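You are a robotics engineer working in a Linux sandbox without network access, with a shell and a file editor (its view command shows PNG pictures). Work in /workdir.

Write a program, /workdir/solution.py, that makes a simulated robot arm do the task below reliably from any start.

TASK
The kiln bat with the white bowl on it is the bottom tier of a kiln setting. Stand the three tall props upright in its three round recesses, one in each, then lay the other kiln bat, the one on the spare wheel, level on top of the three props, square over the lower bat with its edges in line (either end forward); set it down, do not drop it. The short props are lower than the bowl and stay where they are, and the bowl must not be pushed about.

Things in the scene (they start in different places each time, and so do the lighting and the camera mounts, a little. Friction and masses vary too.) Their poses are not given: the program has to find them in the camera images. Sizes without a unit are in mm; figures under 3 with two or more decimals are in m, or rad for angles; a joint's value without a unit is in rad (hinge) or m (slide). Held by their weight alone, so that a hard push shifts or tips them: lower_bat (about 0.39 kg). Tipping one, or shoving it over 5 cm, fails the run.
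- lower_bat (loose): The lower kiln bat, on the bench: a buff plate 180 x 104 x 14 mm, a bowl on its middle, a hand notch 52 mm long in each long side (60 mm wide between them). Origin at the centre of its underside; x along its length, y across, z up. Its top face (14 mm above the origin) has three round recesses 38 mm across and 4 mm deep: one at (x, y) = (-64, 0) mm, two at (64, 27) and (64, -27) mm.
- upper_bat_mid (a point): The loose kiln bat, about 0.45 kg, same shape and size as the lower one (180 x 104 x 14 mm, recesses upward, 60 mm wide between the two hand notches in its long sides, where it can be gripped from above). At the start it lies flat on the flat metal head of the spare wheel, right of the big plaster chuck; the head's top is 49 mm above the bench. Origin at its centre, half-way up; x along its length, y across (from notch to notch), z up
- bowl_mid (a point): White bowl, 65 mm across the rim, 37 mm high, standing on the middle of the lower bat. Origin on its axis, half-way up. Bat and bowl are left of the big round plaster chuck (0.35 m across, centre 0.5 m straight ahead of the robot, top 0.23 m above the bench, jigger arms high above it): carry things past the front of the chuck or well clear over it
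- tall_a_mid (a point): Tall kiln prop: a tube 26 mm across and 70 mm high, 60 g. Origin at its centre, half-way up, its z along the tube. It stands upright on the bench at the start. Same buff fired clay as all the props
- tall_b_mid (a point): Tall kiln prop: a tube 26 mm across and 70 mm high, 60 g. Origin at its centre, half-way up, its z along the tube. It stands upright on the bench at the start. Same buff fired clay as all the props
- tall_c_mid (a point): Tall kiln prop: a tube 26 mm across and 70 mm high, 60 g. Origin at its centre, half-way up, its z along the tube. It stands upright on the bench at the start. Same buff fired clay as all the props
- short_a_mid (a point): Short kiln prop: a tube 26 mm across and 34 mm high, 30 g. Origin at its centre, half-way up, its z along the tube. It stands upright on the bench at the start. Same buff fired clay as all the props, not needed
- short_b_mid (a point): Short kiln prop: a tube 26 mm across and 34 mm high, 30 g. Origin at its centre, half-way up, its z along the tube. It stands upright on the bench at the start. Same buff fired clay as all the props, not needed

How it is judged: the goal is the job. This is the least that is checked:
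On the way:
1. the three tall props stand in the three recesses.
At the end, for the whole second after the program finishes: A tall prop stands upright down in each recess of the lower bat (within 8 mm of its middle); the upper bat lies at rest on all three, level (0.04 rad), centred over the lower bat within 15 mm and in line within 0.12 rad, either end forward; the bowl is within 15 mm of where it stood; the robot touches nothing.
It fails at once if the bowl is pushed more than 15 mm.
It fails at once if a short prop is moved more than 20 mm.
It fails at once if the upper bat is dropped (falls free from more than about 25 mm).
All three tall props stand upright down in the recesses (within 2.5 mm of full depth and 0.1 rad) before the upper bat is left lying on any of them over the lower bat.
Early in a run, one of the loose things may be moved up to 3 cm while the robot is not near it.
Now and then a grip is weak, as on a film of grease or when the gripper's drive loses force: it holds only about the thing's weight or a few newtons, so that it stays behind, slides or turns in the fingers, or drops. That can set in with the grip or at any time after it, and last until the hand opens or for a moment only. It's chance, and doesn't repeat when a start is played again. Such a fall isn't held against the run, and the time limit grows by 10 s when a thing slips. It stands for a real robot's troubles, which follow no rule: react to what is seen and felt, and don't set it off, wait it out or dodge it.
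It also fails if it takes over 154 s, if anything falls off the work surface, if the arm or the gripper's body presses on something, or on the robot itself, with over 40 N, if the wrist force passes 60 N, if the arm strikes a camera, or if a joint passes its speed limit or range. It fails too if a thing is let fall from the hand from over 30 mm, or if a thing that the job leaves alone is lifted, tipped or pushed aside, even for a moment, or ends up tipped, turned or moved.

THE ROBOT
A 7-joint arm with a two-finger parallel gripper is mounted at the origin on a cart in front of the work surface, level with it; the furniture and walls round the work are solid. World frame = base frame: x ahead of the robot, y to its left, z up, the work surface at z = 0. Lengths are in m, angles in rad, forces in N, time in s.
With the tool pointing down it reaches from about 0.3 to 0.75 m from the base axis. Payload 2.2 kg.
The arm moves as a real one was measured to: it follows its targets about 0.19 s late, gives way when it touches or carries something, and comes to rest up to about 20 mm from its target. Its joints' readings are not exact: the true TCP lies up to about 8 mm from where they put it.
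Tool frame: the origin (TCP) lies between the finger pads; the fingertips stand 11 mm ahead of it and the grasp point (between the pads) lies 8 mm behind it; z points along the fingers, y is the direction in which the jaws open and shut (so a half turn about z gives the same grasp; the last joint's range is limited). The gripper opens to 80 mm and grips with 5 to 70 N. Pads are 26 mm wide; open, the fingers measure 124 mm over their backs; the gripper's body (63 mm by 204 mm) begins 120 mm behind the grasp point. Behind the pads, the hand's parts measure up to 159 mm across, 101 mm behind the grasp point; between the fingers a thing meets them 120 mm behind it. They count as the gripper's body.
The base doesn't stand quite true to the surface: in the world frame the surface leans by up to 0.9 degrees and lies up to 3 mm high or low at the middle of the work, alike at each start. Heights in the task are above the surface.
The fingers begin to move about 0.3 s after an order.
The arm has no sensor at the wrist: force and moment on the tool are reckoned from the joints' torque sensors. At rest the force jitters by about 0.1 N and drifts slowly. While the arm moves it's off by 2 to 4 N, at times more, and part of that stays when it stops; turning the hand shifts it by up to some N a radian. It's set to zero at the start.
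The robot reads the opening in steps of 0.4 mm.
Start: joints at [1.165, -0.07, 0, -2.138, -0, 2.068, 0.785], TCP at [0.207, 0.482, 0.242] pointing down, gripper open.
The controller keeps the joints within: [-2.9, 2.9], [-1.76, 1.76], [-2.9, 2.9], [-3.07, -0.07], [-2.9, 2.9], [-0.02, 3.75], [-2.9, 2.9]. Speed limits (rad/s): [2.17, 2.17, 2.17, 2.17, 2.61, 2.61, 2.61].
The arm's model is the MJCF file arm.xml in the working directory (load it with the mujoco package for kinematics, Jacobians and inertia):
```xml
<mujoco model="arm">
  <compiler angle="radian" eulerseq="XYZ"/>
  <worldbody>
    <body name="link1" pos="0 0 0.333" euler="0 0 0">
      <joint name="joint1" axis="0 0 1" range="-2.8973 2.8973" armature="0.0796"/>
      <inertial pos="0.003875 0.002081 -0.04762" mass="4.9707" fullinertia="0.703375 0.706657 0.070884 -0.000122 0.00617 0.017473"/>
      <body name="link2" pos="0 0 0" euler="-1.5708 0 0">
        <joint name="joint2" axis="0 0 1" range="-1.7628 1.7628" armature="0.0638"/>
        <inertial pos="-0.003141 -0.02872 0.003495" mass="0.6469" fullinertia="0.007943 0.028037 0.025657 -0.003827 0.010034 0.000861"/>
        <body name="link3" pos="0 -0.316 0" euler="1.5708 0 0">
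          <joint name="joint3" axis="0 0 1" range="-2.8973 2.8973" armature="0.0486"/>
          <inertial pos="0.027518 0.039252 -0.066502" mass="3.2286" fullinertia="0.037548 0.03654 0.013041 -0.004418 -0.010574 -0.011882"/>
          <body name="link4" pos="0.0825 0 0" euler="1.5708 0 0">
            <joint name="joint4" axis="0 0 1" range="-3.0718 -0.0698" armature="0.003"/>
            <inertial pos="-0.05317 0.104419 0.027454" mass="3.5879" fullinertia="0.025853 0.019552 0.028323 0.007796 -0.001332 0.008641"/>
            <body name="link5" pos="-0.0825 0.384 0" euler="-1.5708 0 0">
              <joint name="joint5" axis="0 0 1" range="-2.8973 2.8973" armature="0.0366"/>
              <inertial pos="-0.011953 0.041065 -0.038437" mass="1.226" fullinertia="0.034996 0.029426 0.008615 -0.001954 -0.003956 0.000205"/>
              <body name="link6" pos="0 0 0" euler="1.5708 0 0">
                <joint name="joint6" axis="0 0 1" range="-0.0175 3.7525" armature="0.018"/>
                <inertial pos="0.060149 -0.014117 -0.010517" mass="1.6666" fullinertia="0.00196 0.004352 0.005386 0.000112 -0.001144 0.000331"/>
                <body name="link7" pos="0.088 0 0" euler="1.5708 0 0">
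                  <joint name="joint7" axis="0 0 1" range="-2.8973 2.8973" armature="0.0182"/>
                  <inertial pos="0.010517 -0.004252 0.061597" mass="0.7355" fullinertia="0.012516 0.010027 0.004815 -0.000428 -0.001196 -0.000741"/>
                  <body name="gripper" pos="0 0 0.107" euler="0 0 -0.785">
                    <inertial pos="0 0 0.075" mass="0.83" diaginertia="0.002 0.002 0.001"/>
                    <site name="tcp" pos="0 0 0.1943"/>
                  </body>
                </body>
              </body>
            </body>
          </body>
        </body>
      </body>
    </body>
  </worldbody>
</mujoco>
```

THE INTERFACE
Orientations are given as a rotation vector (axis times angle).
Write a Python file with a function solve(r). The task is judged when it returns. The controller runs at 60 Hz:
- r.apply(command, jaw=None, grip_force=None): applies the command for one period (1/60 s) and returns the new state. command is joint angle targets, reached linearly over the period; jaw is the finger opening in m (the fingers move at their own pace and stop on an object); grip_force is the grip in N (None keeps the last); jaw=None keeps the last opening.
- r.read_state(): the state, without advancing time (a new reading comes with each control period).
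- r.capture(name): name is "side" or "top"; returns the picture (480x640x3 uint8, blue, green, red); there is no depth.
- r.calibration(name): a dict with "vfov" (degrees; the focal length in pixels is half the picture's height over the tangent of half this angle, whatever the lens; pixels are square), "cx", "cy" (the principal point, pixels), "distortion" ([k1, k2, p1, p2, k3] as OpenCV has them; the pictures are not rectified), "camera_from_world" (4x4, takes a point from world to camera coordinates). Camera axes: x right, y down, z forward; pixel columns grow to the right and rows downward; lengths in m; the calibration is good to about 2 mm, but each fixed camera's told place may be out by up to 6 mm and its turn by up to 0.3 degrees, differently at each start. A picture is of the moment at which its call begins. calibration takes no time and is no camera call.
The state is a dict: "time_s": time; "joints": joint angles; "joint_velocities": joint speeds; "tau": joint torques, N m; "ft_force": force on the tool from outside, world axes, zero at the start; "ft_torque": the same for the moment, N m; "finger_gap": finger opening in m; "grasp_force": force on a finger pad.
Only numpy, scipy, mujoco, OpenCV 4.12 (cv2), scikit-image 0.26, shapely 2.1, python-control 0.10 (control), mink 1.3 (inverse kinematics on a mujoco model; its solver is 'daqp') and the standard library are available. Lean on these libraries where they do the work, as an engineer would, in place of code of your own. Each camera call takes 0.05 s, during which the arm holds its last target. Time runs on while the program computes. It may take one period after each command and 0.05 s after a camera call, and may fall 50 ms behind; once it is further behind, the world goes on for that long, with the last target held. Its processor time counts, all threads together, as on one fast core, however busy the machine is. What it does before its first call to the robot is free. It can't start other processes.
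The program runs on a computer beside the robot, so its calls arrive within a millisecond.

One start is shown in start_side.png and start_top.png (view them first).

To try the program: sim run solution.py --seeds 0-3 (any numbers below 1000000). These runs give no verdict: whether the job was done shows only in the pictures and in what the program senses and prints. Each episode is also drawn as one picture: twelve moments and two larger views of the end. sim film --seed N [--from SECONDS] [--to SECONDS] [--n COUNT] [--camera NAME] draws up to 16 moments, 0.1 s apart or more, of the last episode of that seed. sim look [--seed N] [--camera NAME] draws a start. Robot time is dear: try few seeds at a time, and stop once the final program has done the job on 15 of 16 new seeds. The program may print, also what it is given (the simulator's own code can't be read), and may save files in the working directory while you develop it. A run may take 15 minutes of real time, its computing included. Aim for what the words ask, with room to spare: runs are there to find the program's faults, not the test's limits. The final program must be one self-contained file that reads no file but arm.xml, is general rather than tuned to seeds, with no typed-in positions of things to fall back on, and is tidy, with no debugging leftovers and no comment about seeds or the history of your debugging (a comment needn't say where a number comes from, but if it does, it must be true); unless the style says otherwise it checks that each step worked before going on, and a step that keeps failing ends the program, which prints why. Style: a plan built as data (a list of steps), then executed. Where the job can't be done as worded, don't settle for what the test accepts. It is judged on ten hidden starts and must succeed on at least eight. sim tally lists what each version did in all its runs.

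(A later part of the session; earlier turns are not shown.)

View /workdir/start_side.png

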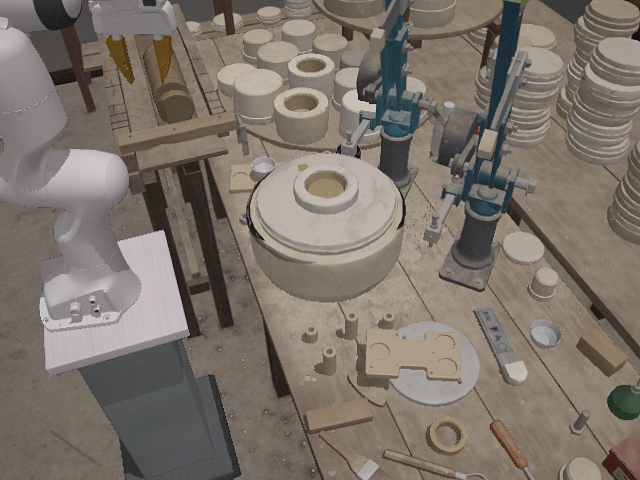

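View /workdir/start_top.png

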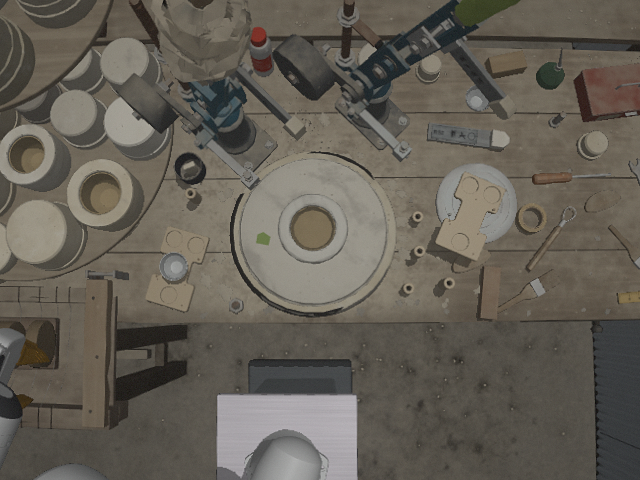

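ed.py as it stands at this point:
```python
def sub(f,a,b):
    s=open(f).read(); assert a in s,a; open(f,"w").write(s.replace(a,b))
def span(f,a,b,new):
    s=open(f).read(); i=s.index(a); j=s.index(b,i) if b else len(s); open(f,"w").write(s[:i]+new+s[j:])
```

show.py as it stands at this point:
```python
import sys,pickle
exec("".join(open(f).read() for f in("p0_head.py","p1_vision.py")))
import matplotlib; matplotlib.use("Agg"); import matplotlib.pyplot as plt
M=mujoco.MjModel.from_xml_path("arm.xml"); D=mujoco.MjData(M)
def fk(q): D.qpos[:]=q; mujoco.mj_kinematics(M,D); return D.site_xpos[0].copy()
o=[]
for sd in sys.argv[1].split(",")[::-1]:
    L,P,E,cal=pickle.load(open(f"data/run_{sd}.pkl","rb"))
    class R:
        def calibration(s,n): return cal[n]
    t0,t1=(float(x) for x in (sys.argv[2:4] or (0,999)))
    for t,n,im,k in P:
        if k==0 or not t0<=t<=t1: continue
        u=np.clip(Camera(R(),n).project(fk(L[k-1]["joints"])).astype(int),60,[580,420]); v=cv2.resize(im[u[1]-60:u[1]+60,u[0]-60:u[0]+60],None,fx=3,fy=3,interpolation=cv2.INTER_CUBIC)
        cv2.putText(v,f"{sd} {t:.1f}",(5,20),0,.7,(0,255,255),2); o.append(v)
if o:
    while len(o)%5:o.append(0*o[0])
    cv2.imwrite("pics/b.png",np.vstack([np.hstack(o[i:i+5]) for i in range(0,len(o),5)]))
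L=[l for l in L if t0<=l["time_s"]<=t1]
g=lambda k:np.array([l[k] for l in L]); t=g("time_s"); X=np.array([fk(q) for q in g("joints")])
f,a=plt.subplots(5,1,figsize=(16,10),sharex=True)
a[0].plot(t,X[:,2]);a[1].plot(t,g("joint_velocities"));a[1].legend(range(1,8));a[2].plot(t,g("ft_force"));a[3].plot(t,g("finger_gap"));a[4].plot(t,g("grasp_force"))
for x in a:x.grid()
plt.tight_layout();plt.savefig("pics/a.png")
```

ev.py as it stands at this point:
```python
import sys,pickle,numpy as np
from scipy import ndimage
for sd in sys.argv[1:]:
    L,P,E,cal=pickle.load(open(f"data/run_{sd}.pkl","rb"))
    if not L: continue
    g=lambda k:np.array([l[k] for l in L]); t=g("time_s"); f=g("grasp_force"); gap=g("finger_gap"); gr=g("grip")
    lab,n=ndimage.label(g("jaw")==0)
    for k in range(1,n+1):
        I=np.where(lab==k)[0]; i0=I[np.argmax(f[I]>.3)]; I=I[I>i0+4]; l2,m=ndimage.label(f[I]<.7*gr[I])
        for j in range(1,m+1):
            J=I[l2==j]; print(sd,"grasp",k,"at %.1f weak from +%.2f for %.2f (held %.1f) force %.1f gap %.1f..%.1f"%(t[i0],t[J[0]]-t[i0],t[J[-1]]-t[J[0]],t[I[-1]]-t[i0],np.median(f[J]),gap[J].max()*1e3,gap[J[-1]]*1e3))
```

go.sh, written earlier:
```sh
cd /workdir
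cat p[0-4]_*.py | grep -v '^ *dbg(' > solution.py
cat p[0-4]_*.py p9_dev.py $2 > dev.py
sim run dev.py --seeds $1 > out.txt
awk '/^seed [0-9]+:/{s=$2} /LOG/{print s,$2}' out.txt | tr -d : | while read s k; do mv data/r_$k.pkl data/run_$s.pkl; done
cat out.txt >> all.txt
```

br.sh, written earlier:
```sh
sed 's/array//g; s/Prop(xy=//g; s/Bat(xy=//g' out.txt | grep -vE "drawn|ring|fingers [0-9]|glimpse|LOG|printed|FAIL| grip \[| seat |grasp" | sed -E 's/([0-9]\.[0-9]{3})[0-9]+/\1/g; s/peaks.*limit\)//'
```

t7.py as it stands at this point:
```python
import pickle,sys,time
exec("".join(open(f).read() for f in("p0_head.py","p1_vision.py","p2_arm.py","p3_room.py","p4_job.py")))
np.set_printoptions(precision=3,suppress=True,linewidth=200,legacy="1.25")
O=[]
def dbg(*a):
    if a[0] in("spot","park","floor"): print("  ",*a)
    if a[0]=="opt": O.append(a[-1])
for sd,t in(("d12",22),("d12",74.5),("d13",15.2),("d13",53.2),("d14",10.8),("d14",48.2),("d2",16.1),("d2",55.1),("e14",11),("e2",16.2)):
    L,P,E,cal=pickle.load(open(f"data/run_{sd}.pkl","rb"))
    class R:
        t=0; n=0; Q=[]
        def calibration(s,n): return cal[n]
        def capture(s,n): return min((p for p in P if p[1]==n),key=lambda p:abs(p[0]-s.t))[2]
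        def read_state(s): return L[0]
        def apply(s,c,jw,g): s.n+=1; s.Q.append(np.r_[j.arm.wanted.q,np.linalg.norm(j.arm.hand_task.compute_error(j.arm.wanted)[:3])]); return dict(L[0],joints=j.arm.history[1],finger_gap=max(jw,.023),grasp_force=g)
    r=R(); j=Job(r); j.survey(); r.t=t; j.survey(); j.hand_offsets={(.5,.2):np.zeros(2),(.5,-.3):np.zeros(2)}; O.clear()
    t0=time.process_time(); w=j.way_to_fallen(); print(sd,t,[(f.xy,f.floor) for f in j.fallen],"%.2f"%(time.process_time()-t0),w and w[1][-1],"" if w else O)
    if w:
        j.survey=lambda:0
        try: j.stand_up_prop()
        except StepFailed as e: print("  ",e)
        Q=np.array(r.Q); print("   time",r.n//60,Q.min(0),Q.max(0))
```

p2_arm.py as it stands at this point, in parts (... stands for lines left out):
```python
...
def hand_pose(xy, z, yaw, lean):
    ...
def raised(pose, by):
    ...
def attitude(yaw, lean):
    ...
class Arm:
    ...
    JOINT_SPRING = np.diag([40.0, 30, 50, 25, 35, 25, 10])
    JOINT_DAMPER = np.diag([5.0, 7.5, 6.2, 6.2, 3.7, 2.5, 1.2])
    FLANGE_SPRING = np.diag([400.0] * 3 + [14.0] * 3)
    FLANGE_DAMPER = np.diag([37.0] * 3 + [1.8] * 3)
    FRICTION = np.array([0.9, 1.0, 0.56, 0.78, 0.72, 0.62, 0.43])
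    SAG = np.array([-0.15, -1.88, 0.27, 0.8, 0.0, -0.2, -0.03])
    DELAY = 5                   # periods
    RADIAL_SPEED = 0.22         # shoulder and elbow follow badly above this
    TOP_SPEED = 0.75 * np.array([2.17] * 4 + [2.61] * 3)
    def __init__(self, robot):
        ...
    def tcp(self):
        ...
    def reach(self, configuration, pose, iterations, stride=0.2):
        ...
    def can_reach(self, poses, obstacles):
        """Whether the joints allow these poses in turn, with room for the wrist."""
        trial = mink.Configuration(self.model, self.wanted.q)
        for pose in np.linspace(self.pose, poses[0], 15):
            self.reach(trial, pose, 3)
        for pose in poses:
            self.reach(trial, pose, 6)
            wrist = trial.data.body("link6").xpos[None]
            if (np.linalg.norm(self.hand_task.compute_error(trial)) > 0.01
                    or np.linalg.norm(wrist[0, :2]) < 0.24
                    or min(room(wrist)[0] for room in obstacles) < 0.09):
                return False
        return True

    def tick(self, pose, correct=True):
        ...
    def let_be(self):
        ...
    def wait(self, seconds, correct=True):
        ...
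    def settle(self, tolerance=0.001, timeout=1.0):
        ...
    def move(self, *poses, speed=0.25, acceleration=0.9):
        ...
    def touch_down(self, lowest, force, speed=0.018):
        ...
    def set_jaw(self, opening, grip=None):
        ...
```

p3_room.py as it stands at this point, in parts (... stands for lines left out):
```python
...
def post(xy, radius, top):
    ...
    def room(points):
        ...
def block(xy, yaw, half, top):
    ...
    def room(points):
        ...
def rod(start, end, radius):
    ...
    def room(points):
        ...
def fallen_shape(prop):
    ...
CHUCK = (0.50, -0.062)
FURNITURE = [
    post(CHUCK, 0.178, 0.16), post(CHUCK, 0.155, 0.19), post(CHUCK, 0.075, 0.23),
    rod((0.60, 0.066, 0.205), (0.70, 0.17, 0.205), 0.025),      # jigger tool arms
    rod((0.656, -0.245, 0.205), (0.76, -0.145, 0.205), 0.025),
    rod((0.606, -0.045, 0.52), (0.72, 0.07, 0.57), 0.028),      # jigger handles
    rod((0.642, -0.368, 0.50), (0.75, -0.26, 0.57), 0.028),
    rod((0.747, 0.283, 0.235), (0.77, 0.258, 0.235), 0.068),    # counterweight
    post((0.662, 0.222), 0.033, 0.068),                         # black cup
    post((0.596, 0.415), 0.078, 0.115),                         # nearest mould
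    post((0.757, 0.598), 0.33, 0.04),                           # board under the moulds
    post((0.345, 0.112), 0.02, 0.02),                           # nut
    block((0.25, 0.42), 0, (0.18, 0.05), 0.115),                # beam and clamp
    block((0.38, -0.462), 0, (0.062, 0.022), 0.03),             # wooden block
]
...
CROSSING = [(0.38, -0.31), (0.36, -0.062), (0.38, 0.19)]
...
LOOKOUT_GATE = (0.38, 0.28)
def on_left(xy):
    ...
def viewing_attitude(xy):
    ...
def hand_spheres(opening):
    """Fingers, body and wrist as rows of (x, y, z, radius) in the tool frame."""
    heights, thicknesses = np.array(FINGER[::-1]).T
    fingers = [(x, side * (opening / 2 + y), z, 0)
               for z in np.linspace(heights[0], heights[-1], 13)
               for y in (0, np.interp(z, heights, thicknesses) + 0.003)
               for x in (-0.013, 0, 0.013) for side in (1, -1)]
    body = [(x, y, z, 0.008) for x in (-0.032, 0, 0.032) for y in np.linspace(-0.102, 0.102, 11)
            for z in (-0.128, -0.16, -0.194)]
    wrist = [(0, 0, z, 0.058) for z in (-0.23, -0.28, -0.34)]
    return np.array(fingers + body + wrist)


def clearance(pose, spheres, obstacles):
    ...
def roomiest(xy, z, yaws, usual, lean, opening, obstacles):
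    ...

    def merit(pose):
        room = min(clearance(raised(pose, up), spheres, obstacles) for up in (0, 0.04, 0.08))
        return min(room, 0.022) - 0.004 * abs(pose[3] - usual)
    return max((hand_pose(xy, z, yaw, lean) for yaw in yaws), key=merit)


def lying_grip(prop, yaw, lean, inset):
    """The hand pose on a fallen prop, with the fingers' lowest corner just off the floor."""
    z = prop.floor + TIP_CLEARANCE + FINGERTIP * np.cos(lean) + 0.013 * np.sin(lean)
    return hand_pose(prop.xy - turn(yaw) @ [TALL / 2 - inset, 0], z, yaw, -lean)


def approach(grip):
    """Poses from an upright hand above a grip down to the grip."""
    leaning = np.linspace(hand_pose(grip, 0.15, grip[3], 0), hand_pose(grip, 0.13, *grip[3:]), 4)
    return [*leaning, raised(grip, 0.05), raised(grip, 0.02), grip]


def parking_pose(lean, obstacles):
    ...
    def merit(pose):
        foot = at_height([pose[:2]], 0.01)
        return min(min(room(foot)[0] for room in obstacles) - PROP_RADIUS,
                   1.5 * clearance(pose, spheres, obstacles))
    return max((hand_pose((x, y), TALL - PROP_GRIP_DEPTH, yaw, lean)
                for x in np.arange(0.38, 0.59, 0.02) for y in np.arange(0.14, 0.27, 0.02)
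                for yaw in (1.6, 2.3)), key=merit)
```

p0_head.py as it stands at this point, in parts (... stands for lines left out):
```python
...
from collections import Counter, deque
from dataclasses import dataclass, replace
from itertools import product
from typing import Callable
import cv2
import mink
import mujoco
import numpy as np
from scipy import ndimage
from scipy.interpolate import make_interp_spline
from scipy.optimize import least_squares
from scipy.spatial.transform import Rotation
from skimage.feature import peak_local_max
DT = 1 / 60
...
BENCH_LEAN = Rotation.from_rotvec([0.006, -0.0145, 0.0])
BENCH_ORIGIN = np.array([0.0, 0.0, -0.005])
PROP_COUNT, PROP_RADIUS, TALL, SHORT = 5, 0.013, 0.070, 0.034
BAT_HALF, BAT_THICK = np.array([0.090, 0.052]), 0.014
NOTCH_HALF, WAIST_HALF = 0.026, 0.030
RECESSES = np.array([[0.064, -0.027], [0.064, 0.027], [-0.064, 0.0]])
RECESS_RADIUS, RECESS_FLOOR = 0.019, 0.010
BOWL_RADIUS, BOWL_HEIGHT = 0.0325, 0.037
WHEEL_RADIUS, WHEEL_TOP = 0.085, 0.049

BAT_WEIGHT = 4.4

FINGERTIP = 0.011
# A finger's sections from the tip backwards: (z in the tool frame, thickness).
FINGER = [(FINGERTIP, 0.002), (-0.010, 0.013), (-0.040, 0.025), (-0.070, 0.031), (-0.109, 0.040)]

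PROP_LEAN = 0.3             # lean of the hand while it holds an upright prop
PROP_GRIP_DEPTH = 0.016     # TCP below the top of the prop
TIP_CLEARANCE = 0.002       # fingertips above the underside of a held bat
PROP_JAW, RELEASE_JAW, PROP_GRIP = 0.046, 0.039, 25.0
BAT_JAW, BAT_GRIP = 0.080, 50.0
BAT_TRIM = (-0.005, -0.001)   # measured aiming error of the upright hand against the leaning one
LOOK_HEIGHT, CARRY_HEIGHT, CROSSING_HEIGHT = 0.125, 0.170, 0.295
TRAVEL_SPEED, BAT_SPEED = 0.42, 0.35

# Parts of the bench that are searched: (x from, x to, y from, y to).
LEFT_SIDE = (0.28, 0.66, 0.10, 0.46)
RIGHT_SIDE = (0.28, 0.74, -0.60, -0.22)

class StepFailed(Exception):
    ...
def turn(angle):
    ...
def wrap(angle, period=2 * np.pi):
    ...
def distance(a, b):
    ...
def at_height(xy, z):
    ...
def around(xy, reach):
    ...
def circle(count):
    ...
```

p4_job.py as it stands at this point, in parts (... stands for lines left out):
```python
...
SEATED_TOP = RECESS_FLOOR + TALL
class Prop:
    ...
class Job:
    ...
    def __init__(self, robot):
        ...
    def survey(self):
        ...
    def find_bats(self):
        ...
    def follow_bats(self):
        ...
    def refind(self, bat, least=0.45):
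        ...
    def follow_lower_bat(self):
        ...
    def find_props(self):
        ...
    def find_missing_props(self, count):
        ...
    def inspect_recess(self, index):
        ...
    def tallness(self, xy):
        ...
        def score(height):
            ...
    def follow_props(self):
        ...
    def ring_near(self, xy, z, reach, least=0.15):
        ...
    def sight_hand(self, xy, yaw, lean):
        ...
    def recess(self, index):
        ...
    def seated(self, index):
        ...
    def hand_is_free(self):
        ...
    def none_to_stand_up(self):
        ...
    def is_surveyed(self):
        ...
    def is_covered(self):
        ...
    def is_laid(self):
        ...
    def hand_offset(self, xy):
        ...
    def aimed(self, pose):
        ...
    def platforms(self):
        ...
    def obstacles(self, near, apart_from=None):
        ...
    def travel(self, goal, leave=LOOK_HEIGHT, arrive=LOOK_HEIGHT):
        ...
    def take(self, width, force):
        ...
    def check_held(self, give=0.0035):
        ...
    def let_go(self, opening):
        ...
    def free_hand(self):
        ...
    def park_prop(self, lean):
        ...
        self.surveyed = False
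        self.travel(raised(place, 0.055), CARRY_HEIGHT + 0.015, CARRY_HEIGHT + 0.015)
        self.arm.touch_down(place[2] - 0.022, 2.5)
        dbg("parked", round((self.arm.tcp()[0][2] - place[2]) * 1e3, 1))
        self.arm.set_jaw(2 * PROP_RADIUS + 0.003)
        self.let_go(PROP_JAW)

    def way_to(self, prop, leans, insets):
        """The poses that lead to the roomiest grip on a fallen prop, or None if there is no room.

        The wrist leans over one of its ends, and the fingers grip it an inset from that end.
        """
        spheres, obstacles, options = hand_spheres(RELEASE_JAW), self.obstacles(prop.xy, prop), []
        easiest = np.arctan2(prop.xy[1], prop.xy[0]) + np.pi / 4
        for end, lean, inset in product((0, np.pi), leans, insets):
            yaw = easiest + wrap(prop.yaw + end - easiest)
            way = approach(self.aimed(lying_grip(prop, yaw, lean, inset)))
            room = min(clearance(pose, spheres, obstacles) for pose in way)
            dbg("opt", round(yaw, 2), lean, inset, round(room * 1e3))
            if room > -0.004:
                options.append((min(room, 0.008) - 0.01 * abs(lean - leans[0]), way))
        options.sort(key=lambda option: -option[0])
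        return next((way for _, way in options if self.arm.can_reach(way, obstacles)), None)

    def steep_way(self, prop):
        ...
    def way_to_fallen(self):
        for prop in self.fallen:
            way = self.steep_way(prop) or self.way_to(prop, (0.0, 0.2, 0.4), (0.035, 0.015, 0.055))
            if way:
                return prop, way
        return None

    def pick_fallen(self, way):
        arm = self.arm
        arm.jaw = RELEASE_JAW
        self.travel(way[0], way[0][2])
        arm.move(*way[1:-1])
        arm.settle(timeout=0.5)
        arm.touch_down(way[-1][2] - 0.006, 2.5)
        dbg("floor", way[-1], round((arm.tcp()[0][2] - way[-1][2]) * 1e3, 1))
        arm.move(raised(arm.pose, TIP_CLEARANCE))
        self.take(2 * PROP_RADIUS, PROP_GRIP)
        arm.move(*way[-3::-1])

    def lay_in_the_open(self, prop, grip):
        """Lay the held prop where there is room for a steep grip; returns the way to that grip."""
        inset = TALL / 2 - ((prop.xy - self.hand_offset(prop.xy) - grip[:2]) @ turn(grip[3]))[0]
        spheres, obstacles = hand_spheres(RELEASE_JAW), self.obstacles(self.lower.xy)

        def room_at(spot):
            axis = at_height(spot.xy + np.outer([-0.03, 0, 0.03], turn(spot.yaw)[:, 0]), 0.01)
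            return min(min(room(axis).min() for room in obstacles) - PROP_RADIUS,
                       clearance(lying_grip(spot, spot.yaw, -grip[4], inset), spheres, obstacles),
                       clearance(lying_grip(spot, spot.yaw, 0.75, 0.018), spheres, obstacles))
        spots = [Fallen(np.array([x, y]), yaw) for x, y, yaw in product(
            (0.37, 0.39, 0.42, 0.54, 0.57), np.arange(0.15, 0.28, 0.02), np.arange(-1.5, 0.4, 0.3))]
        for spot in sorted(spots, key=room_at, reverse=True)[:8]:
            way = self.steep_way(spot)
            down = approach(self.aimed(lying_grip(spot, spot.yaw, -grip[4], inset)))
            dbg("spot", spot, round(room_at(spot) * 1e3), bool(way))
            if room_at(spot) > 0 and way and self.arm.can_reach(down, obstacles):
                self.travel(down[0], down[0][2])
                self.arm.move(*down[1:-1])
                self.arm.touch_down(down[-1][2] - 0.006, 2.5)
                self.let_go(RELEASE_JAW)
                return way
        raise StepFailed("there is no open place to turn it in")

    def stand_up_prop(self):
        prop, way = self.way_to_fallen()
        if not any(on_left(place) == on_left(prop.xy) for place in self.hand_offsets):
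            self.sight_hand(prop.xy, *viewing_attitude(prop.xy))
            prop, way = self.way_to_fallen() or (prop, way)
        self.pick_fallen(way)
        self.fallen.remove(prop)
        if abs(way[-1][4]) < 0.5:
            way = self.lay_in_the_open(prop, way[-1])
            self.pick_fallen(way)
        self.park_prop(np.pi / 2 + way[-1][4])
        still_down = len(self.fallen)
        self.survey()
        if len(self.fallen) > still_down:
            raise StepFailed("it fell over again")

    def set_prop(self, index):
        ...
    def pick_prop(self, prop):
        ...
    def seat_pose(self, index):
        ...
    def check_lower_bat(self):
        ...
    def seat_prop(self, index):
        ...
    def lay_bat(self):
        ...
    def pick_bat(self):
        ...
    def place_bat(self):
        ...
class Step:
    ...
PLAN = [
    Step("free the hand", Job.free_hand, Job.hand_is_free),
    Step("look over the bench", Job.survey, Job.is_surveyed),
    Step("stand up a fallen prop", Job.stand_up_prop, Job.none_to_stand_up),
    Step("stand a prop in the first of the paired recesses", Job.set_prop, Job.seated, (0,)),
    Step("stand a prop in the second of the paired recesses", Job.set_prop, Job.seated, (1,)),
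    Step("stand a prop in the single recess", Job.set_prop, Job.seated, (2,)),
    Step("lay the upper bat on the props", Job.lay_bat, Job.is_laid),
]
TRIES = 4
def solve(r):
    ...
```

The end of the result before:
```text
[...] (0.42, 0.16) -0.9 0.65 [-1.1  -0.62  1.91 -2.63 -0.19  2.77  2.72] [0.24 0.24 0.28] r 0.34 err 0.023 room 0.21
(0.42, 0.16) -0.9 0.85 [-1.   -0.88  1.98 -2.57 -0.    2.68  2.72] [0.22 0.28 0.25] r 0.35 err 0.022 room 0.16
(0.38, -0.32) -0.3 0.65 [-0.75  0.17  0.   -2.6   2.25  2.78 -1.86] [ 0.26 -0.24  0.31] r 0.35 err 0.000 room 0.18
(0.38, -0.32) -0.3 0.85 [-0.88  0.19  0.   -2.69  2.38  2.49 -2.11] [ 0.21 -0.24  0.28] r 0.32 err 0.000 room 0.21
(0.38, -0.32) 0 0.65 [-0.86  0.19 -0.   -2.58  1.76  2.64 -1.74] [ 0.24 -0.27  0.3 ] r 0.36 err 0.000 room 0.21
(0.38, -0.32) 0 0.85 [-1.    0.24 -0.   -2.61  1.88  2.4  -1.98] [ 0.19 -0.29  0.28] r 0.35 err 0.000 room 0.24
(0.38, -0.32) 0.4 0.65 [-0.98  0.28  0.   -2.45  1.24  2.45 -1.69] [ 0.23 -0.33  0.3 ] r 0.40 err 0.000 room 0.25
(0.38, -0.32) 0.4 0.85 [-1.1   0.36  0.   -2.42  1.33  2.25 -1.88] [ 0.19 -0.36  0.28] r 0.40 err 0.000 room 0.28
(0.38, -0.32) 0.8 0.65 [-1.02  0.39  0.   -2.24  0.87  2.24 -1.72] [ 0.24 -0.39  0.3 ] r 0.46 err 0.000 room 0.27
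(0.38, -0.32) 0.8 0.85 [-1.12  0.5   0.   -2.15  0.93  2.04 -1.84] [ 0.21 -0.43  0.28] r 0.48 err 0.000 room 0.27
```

```bash
cd /workdir; python - <<'E'
from ed import *
A="p2_arm.py"; J="p4_job.py"; R="p3_room.py"
sub(A,"compute_error(trial)) > 0.01\n","compute_error(trial)) > 0.01 or abs(trial.q[2]) > 0.1\n")
span(R,"def lying_grip","def approach",'''def lying_grip(prop, yaw, lean, shift):
    """The hand pose on a fallen prop, `shift` from its middle, the fingers just off the floor."""
    z = prop.floor + TIP_CLEARANCE + FINGERTIP * np.cos(lean) + PAD_HALF * abs(np.sin(lean))
    return hand_pose(prop.xy + turn(yaw) @ [shift, 0], z, yaw, lean)


''')
sub(R,"(-0.013, 0, 0.013)","(-PAD_HALF, 0, PAD_HALF)")
sub("p0_head.py","FINGERTIP = 0.011\n","FINGERTIP, PAD_HALF = 0.011, 0.013\n")
sub("p0_head.py","LOOK_HEIGHT, CARRY",'''# Grips on a fallen prop, as (lean, shift from its middle).  From a steep one, a quarter turn about
# the jaws' axis stands it up; a shallow one needs less room but only serves to move it.
STEEP_GRIPS = [(way * lean, way * shift)
               for way, lean, shift in product((1, -1), (0.8, 1.0, 0.65), (0.017, 0.006))]
SHALLOW_GRIPS = list(product((0.0, 0.2, -0.2, 0.4, -0.4), (0.0, 0.02, -0.02)))

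LOOK_HEIGHT, CARRY''')
sub(R,"for yaw in (1.6, 2.3))","for yaw in ((1.6, 2.3) if lean > 0 else (-1.3, -1.0)))")
span(J,"    def way_to(self","    def pick_fallen",'''    def way_to(self, prop, grips):
        """The poses that lead to the roomiest grip on a fallen prop, or None if there is no room."""
        spheres, obstacles, options = hand_spheres(RELEASE_JAW), self.obstacles(prop.xy, prop), []
        easiest = np.arctan2(prop.xy[1], prop.xy[0]) + np.pi / 4
        for end, (lean, shift) in product((0, np.pi), grips):
            yaw = easiest + wrap(prop.yaw + end - easiest)
            way = approach(self.aimed(lying_grip(prop, yaw, lean, shift)))
            options.append((min(clearance(pose, spheres, obstacles) for pose in way), way))
            dbg("opt", round(yaw, 2), lean, shift, round(options[-1][0] * 1e3))
        options.sort(key=lambda option: -min(option[0], 0.006))
        return next((way for room, way in options
                     if room > -0.005 and self.arm.can_reach(way, obstacles)), None)

    def way_to_fallen(self):
        for prop in self.fallen:
            if way := self.way_to(prop, STEEP_GRIPS) or self.way_to(prop, SHALLOW_GRIPS):
                return prop, way
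        return None

''')
sub(J,"inset = TALL / 2 - ((prop.xy - self.hand_offset(prop.xy) - grip[:2]) @ turn(grip[3]))[0]","shift = (grip[:2] + self.hand_offset(prop.xy) - prop.xy) @ turn(grip[3])[:, 0]")
sub(J,"-grip[4], inset","grip[4], shift")
sub(J,"0.75, 0.018)","-0.7, -0.017)")
sub(J,"self.steep_way(spot)","self.way_to(spot, STEEP_GRIPS)")
sub(J,"self.park_prop(np.pi / 2 + way[-1][4])","self.park_prop(way[-1][4] - np.copysign(np.pi / 2, way[-1][4]))")
E
python t7.py | cut -c1-190
```

```text
d12 22 [(array([0.488, 0.285]), 0.014)] 0.36 [ 0.488  0.265  0.031  1.571 -0.4  ] 
   floor [ 0.488  0.265  0.031  1.571 -0.4  ] -5.3
   spot Fallen(xy=array([0.37, 0.19]), yaw=-0.2999999999999998, score=0.0, floor=0.0) 26 True
   spot Fallen(xy=array([0.37, 0.19]), yaw=2.220446049250313e-16, score=0.0, floor=0.0) 22 False
   spot Fallen(xy=array([0.39, 0.17]), yaw=-0.5999999999999999, score=0.0, floor=0.0) 22 True
   spot Fallen(xy=array([0.39, 0.19]), yaw=-0.2999999999999998, score=0.0, floor=0.0) 21 True
   spot Fallen(xy=array([0.42, 0.17]), yaw=-0.5999999999999999, score=0.0, floor=0.0) 21 True
   spot Fallen(xy=array([0.42, 0.17]), yaw=-0.2999999999999998, score=0.0, floor=0.0) 20 True
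   floor [0.404 0.175 0.019 2.842 0.8  ] -5.4
   park [ 0.4    0.18   0.054 -1.3   -0.771]
   time 33 [-0.903 -1.703 -0.03  -2.974 -1.927  1.728 -1.647  0.   ] [ 1.17   0.312  1.743 -2.138  1.03   2.892  2.837  0.039]
d12 74.5 [(array([0.574, 0.304]), 0.0), (array([0.459, 0.264]), 0.014)] 0.74 None [-52, -48, -64, -59, -45, -40, -74, -72, -71, -65, -39, -33, -74, -72, -71, -65, -39, -33, -52, -48, -64, -5
d13 15.2 [(array([ 0.355, -0.303]), 0.0)] 0.19 [ 0.338 -0.3    0.019 -0.175 -0.8  ] 
   floor [ 0.338 -0.3    0.019 -0.175 -0.8  ] -5.4
   park [0.4   0.18  0.054 1.6   0.771]
   time 19 [-0.936 -0.635 -0.    -2.833 -0.603  1.432 -2.058  0.   ] [ 1.17   0.435  0.    -1.959  2.158  2.808  0.796  0.003]
d13 53.2 [(array([ 0.355, -0.303]), 0.0)] 0.20 [ 0.338 -0.3    0.019 -0.175 -0.8  ] 
   floor [ 0.338 -0.3    0.019 -0.175 -0.8  ] -5.4
   park [0.4   0.18  0.054 1.6   0.771]
   time 19 [-0.936 -0.635 -0.    -2.833 -0.603  1.432 -2.058  0.   ] [ 1.17   0.435  0.    -1.959  2.158  2.808  0.796  0.003]
d14 10.8 [(array([0.594, 0.21 ]), 0.0)] 0.38 [0.582 0.226 0.015 2.182 0.2  ] 
   floor [0.582 0.226 0.015 2.182 0.2  ] -5.3
   spot Fallen(xy=array([0.37, 0.17]), yaw=-0.8999999999999999, score=0.0, floor=0.0) -2 True
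   spot Fallen(xy=array([0.37, 0.17]), yaw=-1.2, score=0.0, floor=0.0) -4 True
   spot Fallen(xy=array([0.37, 0.19]), yaw=-0.8999999999999999, score=0.0, floor=0.0) -7 True
   spot Fallen(xy=array([0.39, 0.17]), yaw=-1.2, score=0.0, floor=0.0) -8 True
   spot Fallen(xy=array([0.37, 0.19]), yaw=-1.2, score=0.0, floor=0.0) -10 False
   spot Fallen(xy=array([0.37, 0.19]), yaw=-0.5999999999999999, score=0.0, floor=0.0) -10 True
   spot Fallen(xy=array([0.54, 0.23]), yaw=-0.2999999999999998, score=0.0, floor=0.0) -10 True
   spot Fallen(xy=array([0.54, 0.23]), yaw=2.220446049250313e-16, score=0.0, floor=0.0) -11 True
   there is no open place to turn it in
   time 7 [ 0.37  -0.247 -0.    -2.337 -0.346  2.068 -1.027  0.   ] [ 1.17   0.514  0.    -1.905  0.     2.525  0.796  0.   ]
d14 48.2 [(array([0.594, 0.21 ]), 0.0)] 0.38 [0.582 0.226 0.015 2.182 0.2  ] 
   floor [0.582 0.226 0.015 2.182 0.2  ] -5.3
   spot Fallen(xy=array([0.37, 0.17]), yaw=-0.8999999999999999, score=0.0, floor=0.0) -2 True
   spot Fallen(xy=array([0.37, 0.17]), yaw=-1.2, score=0.0, floor=0.0) -4 True
   spot Fallen(xy=array([0.37, 0.19]), yaw=-0.8999999999999999, score=0.0, floor=0.0) -7 True
   spot Fallen(xy=array([0.39, 0.17]), yaw=-1.2, score=0.0, floor=0.0) -8 True
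   spot Fallen(xy=array([0.37, 0.19]), yaw=-1.2, score=0.0, floor=0.0) -10 False
   spot Fallen(xy=array([0.37, 0.19]), yaw=-0.5999999999999999, score=0.0, floor=0.0) -10 True
   spot Fallen(xy=array([0.54, 0.23]), yaw=-0.2999999999999998, score=0.0, floor=0.0) -10 False
   spot Fallen(xy=array([0.54, 0.23]), yaw=2.220446049250313e-16, score=0.0, floor=0.0) -11 False
   there is no open place to turn it in
   time 7 [ 0.37  -0.247 -0.    -2.337 -0.346  2.068 -1.027  0.   ] [ 1.17   0.514  0.    -1.905  0.     2.525  0.796  0.   ]
d2 16.1 [(array([0.515, 0.254]), 0.014)] 0.39 [0.528 0.269 0.029 0.873 0.2  ] 
   floor [0.528 0.269 0.029 0.873 0.2  ] -5.3
   spot Fallen(xy=array([0.37, 0.19]), yaw=-1.2, score=0.0, floor=0.0) 2 True
   floor [0.368 0.196 0.019 1.942 0.65 ] -5.3
   park [ 0.42   0.16   0.054 -1.3   -0.921]
   time 32 [-0.957 -1.703 -0.    -2.989 -0.806  1.797 -0.665  0.   ] [ 1.17   0.541  1.8   -1.829  0.894  2.883  2.746  0.042]
d2 55.1 [(array([0.586, 0.216]), 0.0)] 0.38 None [-66, -59, -67, -64, -71, -64, -69, -69, -105, -105, -46, -46, -69, -69, -105, -105, -46, -46, -66, -59, -67, -64, -71, -64, -26, -21, -30, -
e14 11 [(array([0.637, 0.183]), 0.0)] 0.37 None [-28, -30, -30, -30, -30, -31, -60, -59, -60, -60, -53, -49, -60, -59, -60, -60, -53, -49, -28, -30, -30, -30, -30, -31, -33, -34, -31, -34, -
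e2 16.2 [(array([0.517, 0.233]), 0.014)] 0.40 [0.517 0.233 0.029 0.524 0.2  ] 
   floor [0.517 0.233 0.029 0.524 0.2  ] -5.3
   spot Fallen(xy=array([0.37, 0.17]), yaw=-1.2, score=0.0, floor=0.0) 11 True
   floor [0.364 0.186 0.019 1.942 0.8  ] -5.3
   park [ 0.4    0.16   0.054 -1.3   -0.771]
   time 32 [-0.894 -1.703 -0.    -2.965 -0.824  1.759 -0.682  0.   ] [ 1.17   0.485  1.757 -1.922  1.048  2.758  2.806  0.043]
```

```bash
cd /workdir; python - <<'E'
from ed import *
J="p4_job.py"; R="p3_room.py"
span("p0_head.py","STEEP_GRIPS","SHALLOW_GRIPS","STEEP_GRIPS = list(product((-0.8, -1.0, -0.65), (-0.017, -0.006)))\n")
sub(R,"((1.6, 2.3) if lean > 0 else (-1.3, -1.0))","(1.6, 2.3)")
sub(J,'''        spheres, obstacles = hand_spheres(RELEASE_JAW), self.obstacles(self.lower.xy)

        def room_at''','''        spheres, obstacles = hand_spheres(RELEASE_JAW), self.obstacles(self.wheel)

        def room_at''')
sub(J,"(0.37, 0.39, 0.42, 0.54, 0.57), np.arange(0.15, 0.28, 0.02), np.arange(-1.5, 0.4, 0.3))]","np.arange(0.36, 0.47, 0.02), np.arange(-0.41, -0.25, 0.015), np.arange(-0.3, 1.3, 0.3))]")
sub(J,"Lay the held prop where there is room for a steep grip; returns the way to that grip.","Lay the held prop on the right with room for a steep grip; returns the way to that.")
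E
python t7.py | cut -c1-170 | grep -v floor
echo '{13:{1:1.7},14:{1:2.25},2:{1:5.2},15:{2:1.0}}' > inj.txt
sed -i 's/drawn|/drawn|survey|/' br.sh
bash go.sh 13,14,2,15 inj.py; bash br.sh | cut -c1-200; grep drawn out.txt
```

```text
d12 22 [(array([0.488, 0.285]), 0.014)] 0.28 [ 0.488  0.265  0.031  1.571 -0.4  ] 
   park [0.4   0.18  0.054 1.6   0.771]
   time 32 [-0.968 -0.642 -0.    -2.811 -0.603  1.443 -2.012  0.   ] [ 1.17   0.435  0.    -1.972  1.922  2.875  0.796  0.   ]
d12 74.5 [(array([0.574, 0.304]), 0.0), (array([0.459, 0.264]), 0.014)] 0.55 None [-74, -72, -71, -65, -39, -33, -52, -48, -64, -59, -45, -40, -18, -28, -14, -18, -28, -9
d13 15.2 [(array([ 0.355, -0.303]), 0.0)] 0.09 [ 0.338 -0.3    0.019 -0.175 -0.8  ] 
   park [0.4   0.18  0.054 1.6   0.771]
   time 19 [-0.936 -0.635 -0.    -2.833 -0.603  1.432 -2.058  0.   ] [ 1.17   0.435  0.    -1.959  2.158  2.808  0.796  0.003]
d13 53.2 [(array([ 0.355, -0.303]), 0.0)] 0.09 [ 0.338 -0.3    0.019 -0.175 -0.8  ] 
   park [0.4   0.18  0.054 1.6   0.771]
   time 19 [-0.936 -0.635 -0.    -2.833 -0.603  1.432 -2.058  0.   ] [ 1.17   0.435  0.    -1.959  2.158  2.808  0.796  0.003]
d14 10.8 [(array([0.594, 0.21 ]), 0.0)] 0.31 [0.582 0.226 0.015 2.182 0.2  ] 
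   park [0.54  0.18  0.054 1.6   0.771]
   time 32 [-1.136 -0.642 -0.    -2.528 -0.654  1.495 -1.854  0.   ] [ 1.17   0.682  0.    -1.71   0.827  2.659  0.796  0.   ]
d14 48.2 [(array([0.594, 0.21 ]), 0.0)] 0.31 [0.582 0.226 0.015 2.182 0.2  ] 
   park [0.52  0.18  0.054 1.6   0.771]
   time 33 [-0.946 -0.642 -0.    -2.731 -0.65   1.422 -2.035  0.   ] [ 1.17   0.641  0.    -1.779  2.25   2.861  0.796  0.008]
d2 16.1 [(array([0.515, 0.254]), 0.014)] 0.29 [0.528 0.269 0.029 0.873 0.2  ] 
   park [0.4   0.16  0.054 1.6   0.771]
   time 31 [-1.121 -0.642 -0.    -2.527 -0.629  1.5   -1.866  0.   ] [ 1.17   0.541  0.    -1.829  0.846  2.662  0.796  0.   ]
d2 55.1 [(array([0.586, 0.216]), 0.0)] 0.28 None [-69, -69, -105, -105, -46, -46, -66, -59, -67, -64, -71, -64, -26, -21, -30, -18, -26, -21, -28, -27, -32, -42, -62, -23
e14 11 [(array([0.637, 0.183]), 0.0)] 0.30 None [-60, -59, -60, -60, -53, -49, -28, -30, -30, -30, -30, -31, -33, -34, -31, -34, -33, -33, -45, -36, -47, -35, -34, -33, -
e2 16.2 [(array([0.517, 0.233]), 0.014)] 0.30 [0.517 0.233 0.029 0.524 0.2  ] 
   park [0.4   0.16  0.054 1.6   0.771]
   time 31 [-1.106 -0.642 -0.    -2.527 -0.629  1.5   -1.878  0.   ] [ 1.17   0.485  0.    -1.922  0.866  2.678  0.796  0.   ]
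seed 13: ran (89.04 s, 9.79 s of it while the program computed)
  : {'wrist_N': 10.05, 'joint_speed': 0.78}
    Could not stand a prop in the first of the paired recesses: it slipped in the fingers.
    15.5 fallen []
    15.5 fallen [(([ 0.382, -0.314]), 0.88)]
    25.4 floor [ 0.386 -0.32   0.019  2.793 -0.8  ] -3.1
    28.9 park [0.4   0.18  0.054 1.6   0.771]
    36.4 parked -10.7
    40.4 fallen []
    40.4 fallen []
    58.5 touch 6.2
    60.6 foot [0.1 1.5] 1.0
    77.6 touch 2.4
    79.7 foot [-0.7  0.2] 1.0
    Could not stand a prop in the single recess: a tall prop is lost, or lies where the hand cannot grip it.
    82.0 foot [0.1 1.5] 1.0
    82.0 foot [-0.7  0.2] 1.0
    82.0 fallen []
    82.0 fallen []
    Could not stand a prop in the single recess: a tall prop is lost, or lies where the hand cannot grip it.
    82.0 foot [0.1 1.5] 1.0
    82.0 foot [-0.7  0.1] 1.0
    82.0 fallen []
    82.0 fallen []
    Could not stand a prop in the single recess: a tall prop is lost, or lies where the hand cannot grip it.
    82.0 foot [0.1 1.5] 1.0
    82.0 foot [-0.7  0.2] 1.0
    82.0 fallen []
    82.0 fallen []
    Could not stand a prop in the single recess: a tall prop is lost, or lies where the hand cannot grip it.
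    Giving up after 4 tries.
seed 14: ran (60.43 s, 9.19 s of it while the program computed)
  : {'wrist_N': 3.55, 'joint_speed': 0.71}
    Could not stand a prop in the first of the paired recesses: it slipped in the fingers.
    11.1 fallen [(([0.499, 0.384]), 0.91)]
    11.1 fallen []
    29.3 touch 2.8
    31.4 foot [-0.6  0.8] 1.0
    47.7 touch 2.7
    49.8 foot [-0.5  1. ] 0.96
    Could not stand a prop in the single recess: a tall prop is lost, or lies where the hand cannot grip it.
    52.3 foot [-0.6  0.8] 1.0
    52.3 foot [-0.4  0.8] 1.0
    52.3 fallen [(([0.499, 0.384]), 0.91)]
    52.3 fallen []
    Could not stand a prop in the single recess: a tall prop is lost, or lies where the hand cannot grip it.
    52.3 foot [-0.6  0.8] 1.0
    52.3 foot [-0.3  0.8] 1.0
    52.3 fallen [(([0.499, 0.384]), 0.91)]
    52.3 fallen []
    Could not stand a prop in the single recess: a tall prop is lost, or lies where the hand cannot grip it.
    52.3 foot [-0.6  0.8] 1.0
    52.3 foot [-0.3  0.8] 1.0
    52.3 fallen [(([0.499, 0.384]), 0.91)]
    52.3 fallen []
    Could not stand a prop in the single recess: a tall prop is lost, or lies where the hand cannot grip it.
    Giving up after 4 tries.
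seed 2: ran (65.16 s, 9.18 s of it while the program computed)
  : {'wrist_N': 3.93, 'joint_speed': 0.47}
    Could not stand a prop in the first of the paired recesses: it slipped in the fingers.
    16.3 fallen [(([0.625, 0.262]), 0.79)]
    16.3 fallen []
    34.6 touch 2.4
    36.6 foot [-0.3 -0.2] 0.99
    52.7 touch 2.6
    54.8 foot [-0.4  0.8] 0.99
    Could not stand a prop in the single recess: a tall prop is lost, or lies where the hand cannot grip it.
    57.1 foot [-0.  0.] 1.0
    57.1 foot [-0.5  1.1] 0.99
    57.1 fallen [(([0.625, 0.262]), 0.79)]
    57.1 fallen []
    Could not stand a prop in the single recess: a tall prop is lost, or lies where the hand cannot grip it.
    57.1 foot [-0.1  0. ] 0.99
    57.1 foot [-0.5  1.1] 0.99
    57.1 fallen [(([0.625, 0.262]), 0.79)]
    57.1 fallen []
    Could not stand a prop in the single recess: a tall prop is lost, or lies where the hand cannot grip it.
    57.1 foot [-0.1  0. ] 1.0
    57.1 foot [-0.5  1.1] 0.99
    57.1 fallen [(([0.625, 0.262]), 0.79)]
    57.1 fallen []
    Could not stand a prop in the single recess: a tall prop is lost, or lies where the hand cannot grip it.
    Giving up after 4 tries.
seed 15: ran (60.45 s, 9.2 s of it while the program computed)
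  : {'wrist_N': 3.65, 'joint_speed': 0.71}
    12.3 touch 0.3
    14.4 foot [ 0.2 -0.8] 1.0
    Could not stand a prop in the second of the paired recesses: it slipped in the fingers.
    29.3 foot [ 0.3 -0.8] 1.0
    29.3 fallen []
    29.3 fallen [(([ 0.577, -0.299]), 0.84)]
    47.7 touch 2.8
    49.7 foot [-0.5  1.2] 1.0
    Could not stand a prop in the single recess: a tall prop is lost, or lies where the hand cannot grip it.
    52.2 foot [ 0.3 -0.8] 1.0
    52.2 foot [-0.5  1.2] 1.0
    52.2 fallen []
    52.2 fallen [(([ 0.577, -0.299]), 0.84)]
    Could not stand a prop in the single recess: a tall prop is lost, or lies where the hand cannot grip it.
    52.2 foot [ 0.2 -0.8] 1.0
    52.2 foot [-0.4  1.2] 1.0
    52.2 fallen []
    52.2 fallen [(([ 0.577, -0.299]), 0.84)]
    Could not stand a prop in the single recess: a tall prop is lost, or lies where the hand cannot grip it.
    52.2 foot [ 0.3 -0.8] 1.0
    52.2 foot [-0.4  1.2] 1.0
    52.2 fallen []
    52.2 fallen [(([ 0.577, -0.299]), 0.84)]
    Could not stand a prop in the single recess: a tall prop is lost, or lies where the hand cannot grip it.
    Giving up after 4 tries.
4 run
seed 2 drawn, picture: /workdir/pics/film_43_2.png
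seed 13 drawn, picture: /workdir/pics/film_43_13.png
seed 14 drawn, picture: /workdir/pics/film_43_14.png
seed 15 drawn, picture: /workdir/pics/film_43_15.png
```

```bash
cd /workdir; sim film --seed 13 --from 22 --to 39 --n 16 --camera side; cp $(ls -t pics/part_*13.png | head -1) pics/c.png; python show.py 13 15 41; python ev.py 13 14 2 15; for t in 11.1 16.3 29.3; do grep " $t opt " out.txt | awk '{printf "%s ",$6}'; echo; done
```

View /workdir/pics/c.png

View /workdir/pics/a.png

View /workdir/pics/film_43_13.png

```text
picture: /workdir/pics/part_1_13.png
13 grasp 2 at 9.7 weak from +0.08 for 3.70 (held 3.8) force 0.0 gap 32.0..0.4
13 grasp 3 at 25.7 weak from +0.08 for 0.38 (held 10.7) force 2.0 gap 39.1..24.8
13 grasp 4 at 49.8 weak from +2.22 for 0.07 (held 8.8) force 5.5 gap 24.4..24.4
14 grasp 1 at 5.8 weak from +1.43 for 0.07 (held 2.0) force 5.4 gap 24.8..24.8
14 grasp 2 at 8.1 weak from +0.08 for 0.93 (held 1.0) force 0.0 gap 32.0..0.4
2 grasp 2 at 13.0 weak from +0.08 for 1.23 (held 1.3) force 0.0 gap 32.0..0.4
15 grasp 3 at 23.1 weak from +0.08 for 4.15 (held 4.2) force 0.0 gap 32.0..0.4
-40 -40 -64 -71 -41 -41 -38 -38 -54 -54 -25 -25 -33 -26 -40 -26 -24 -35 -37 -28 -40 -25 -24 -30 -40 -36 -41 -33 -40 -26 -37 -40 -28 -26 -35 -24 -40 -41 -36 -25 -30 -24 
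-9 -9 -10 -10 -6 -10 -74 -84 -68 -67 -94 -103 -19 -29 -8 -43 -63 -25 -11 -27 -5 -86 -105 -69 -9 -25 -5 -19 -8 -29 -11 -5 -27 -43 -25 -63 -9 -5 -25 -86 -69 -105 
-23 -19 -25 -25 -23 -18 -30 -25 -29 -27 -31 -35 -27 -27 -27 -27 -28 -30 -27 -27 -23 -44 -41 -37 -21 -27 -20 -27 -27 -27 -27 -23 -27 -27 -30 -28 -21 -20 -27 -44 -37 -41
```

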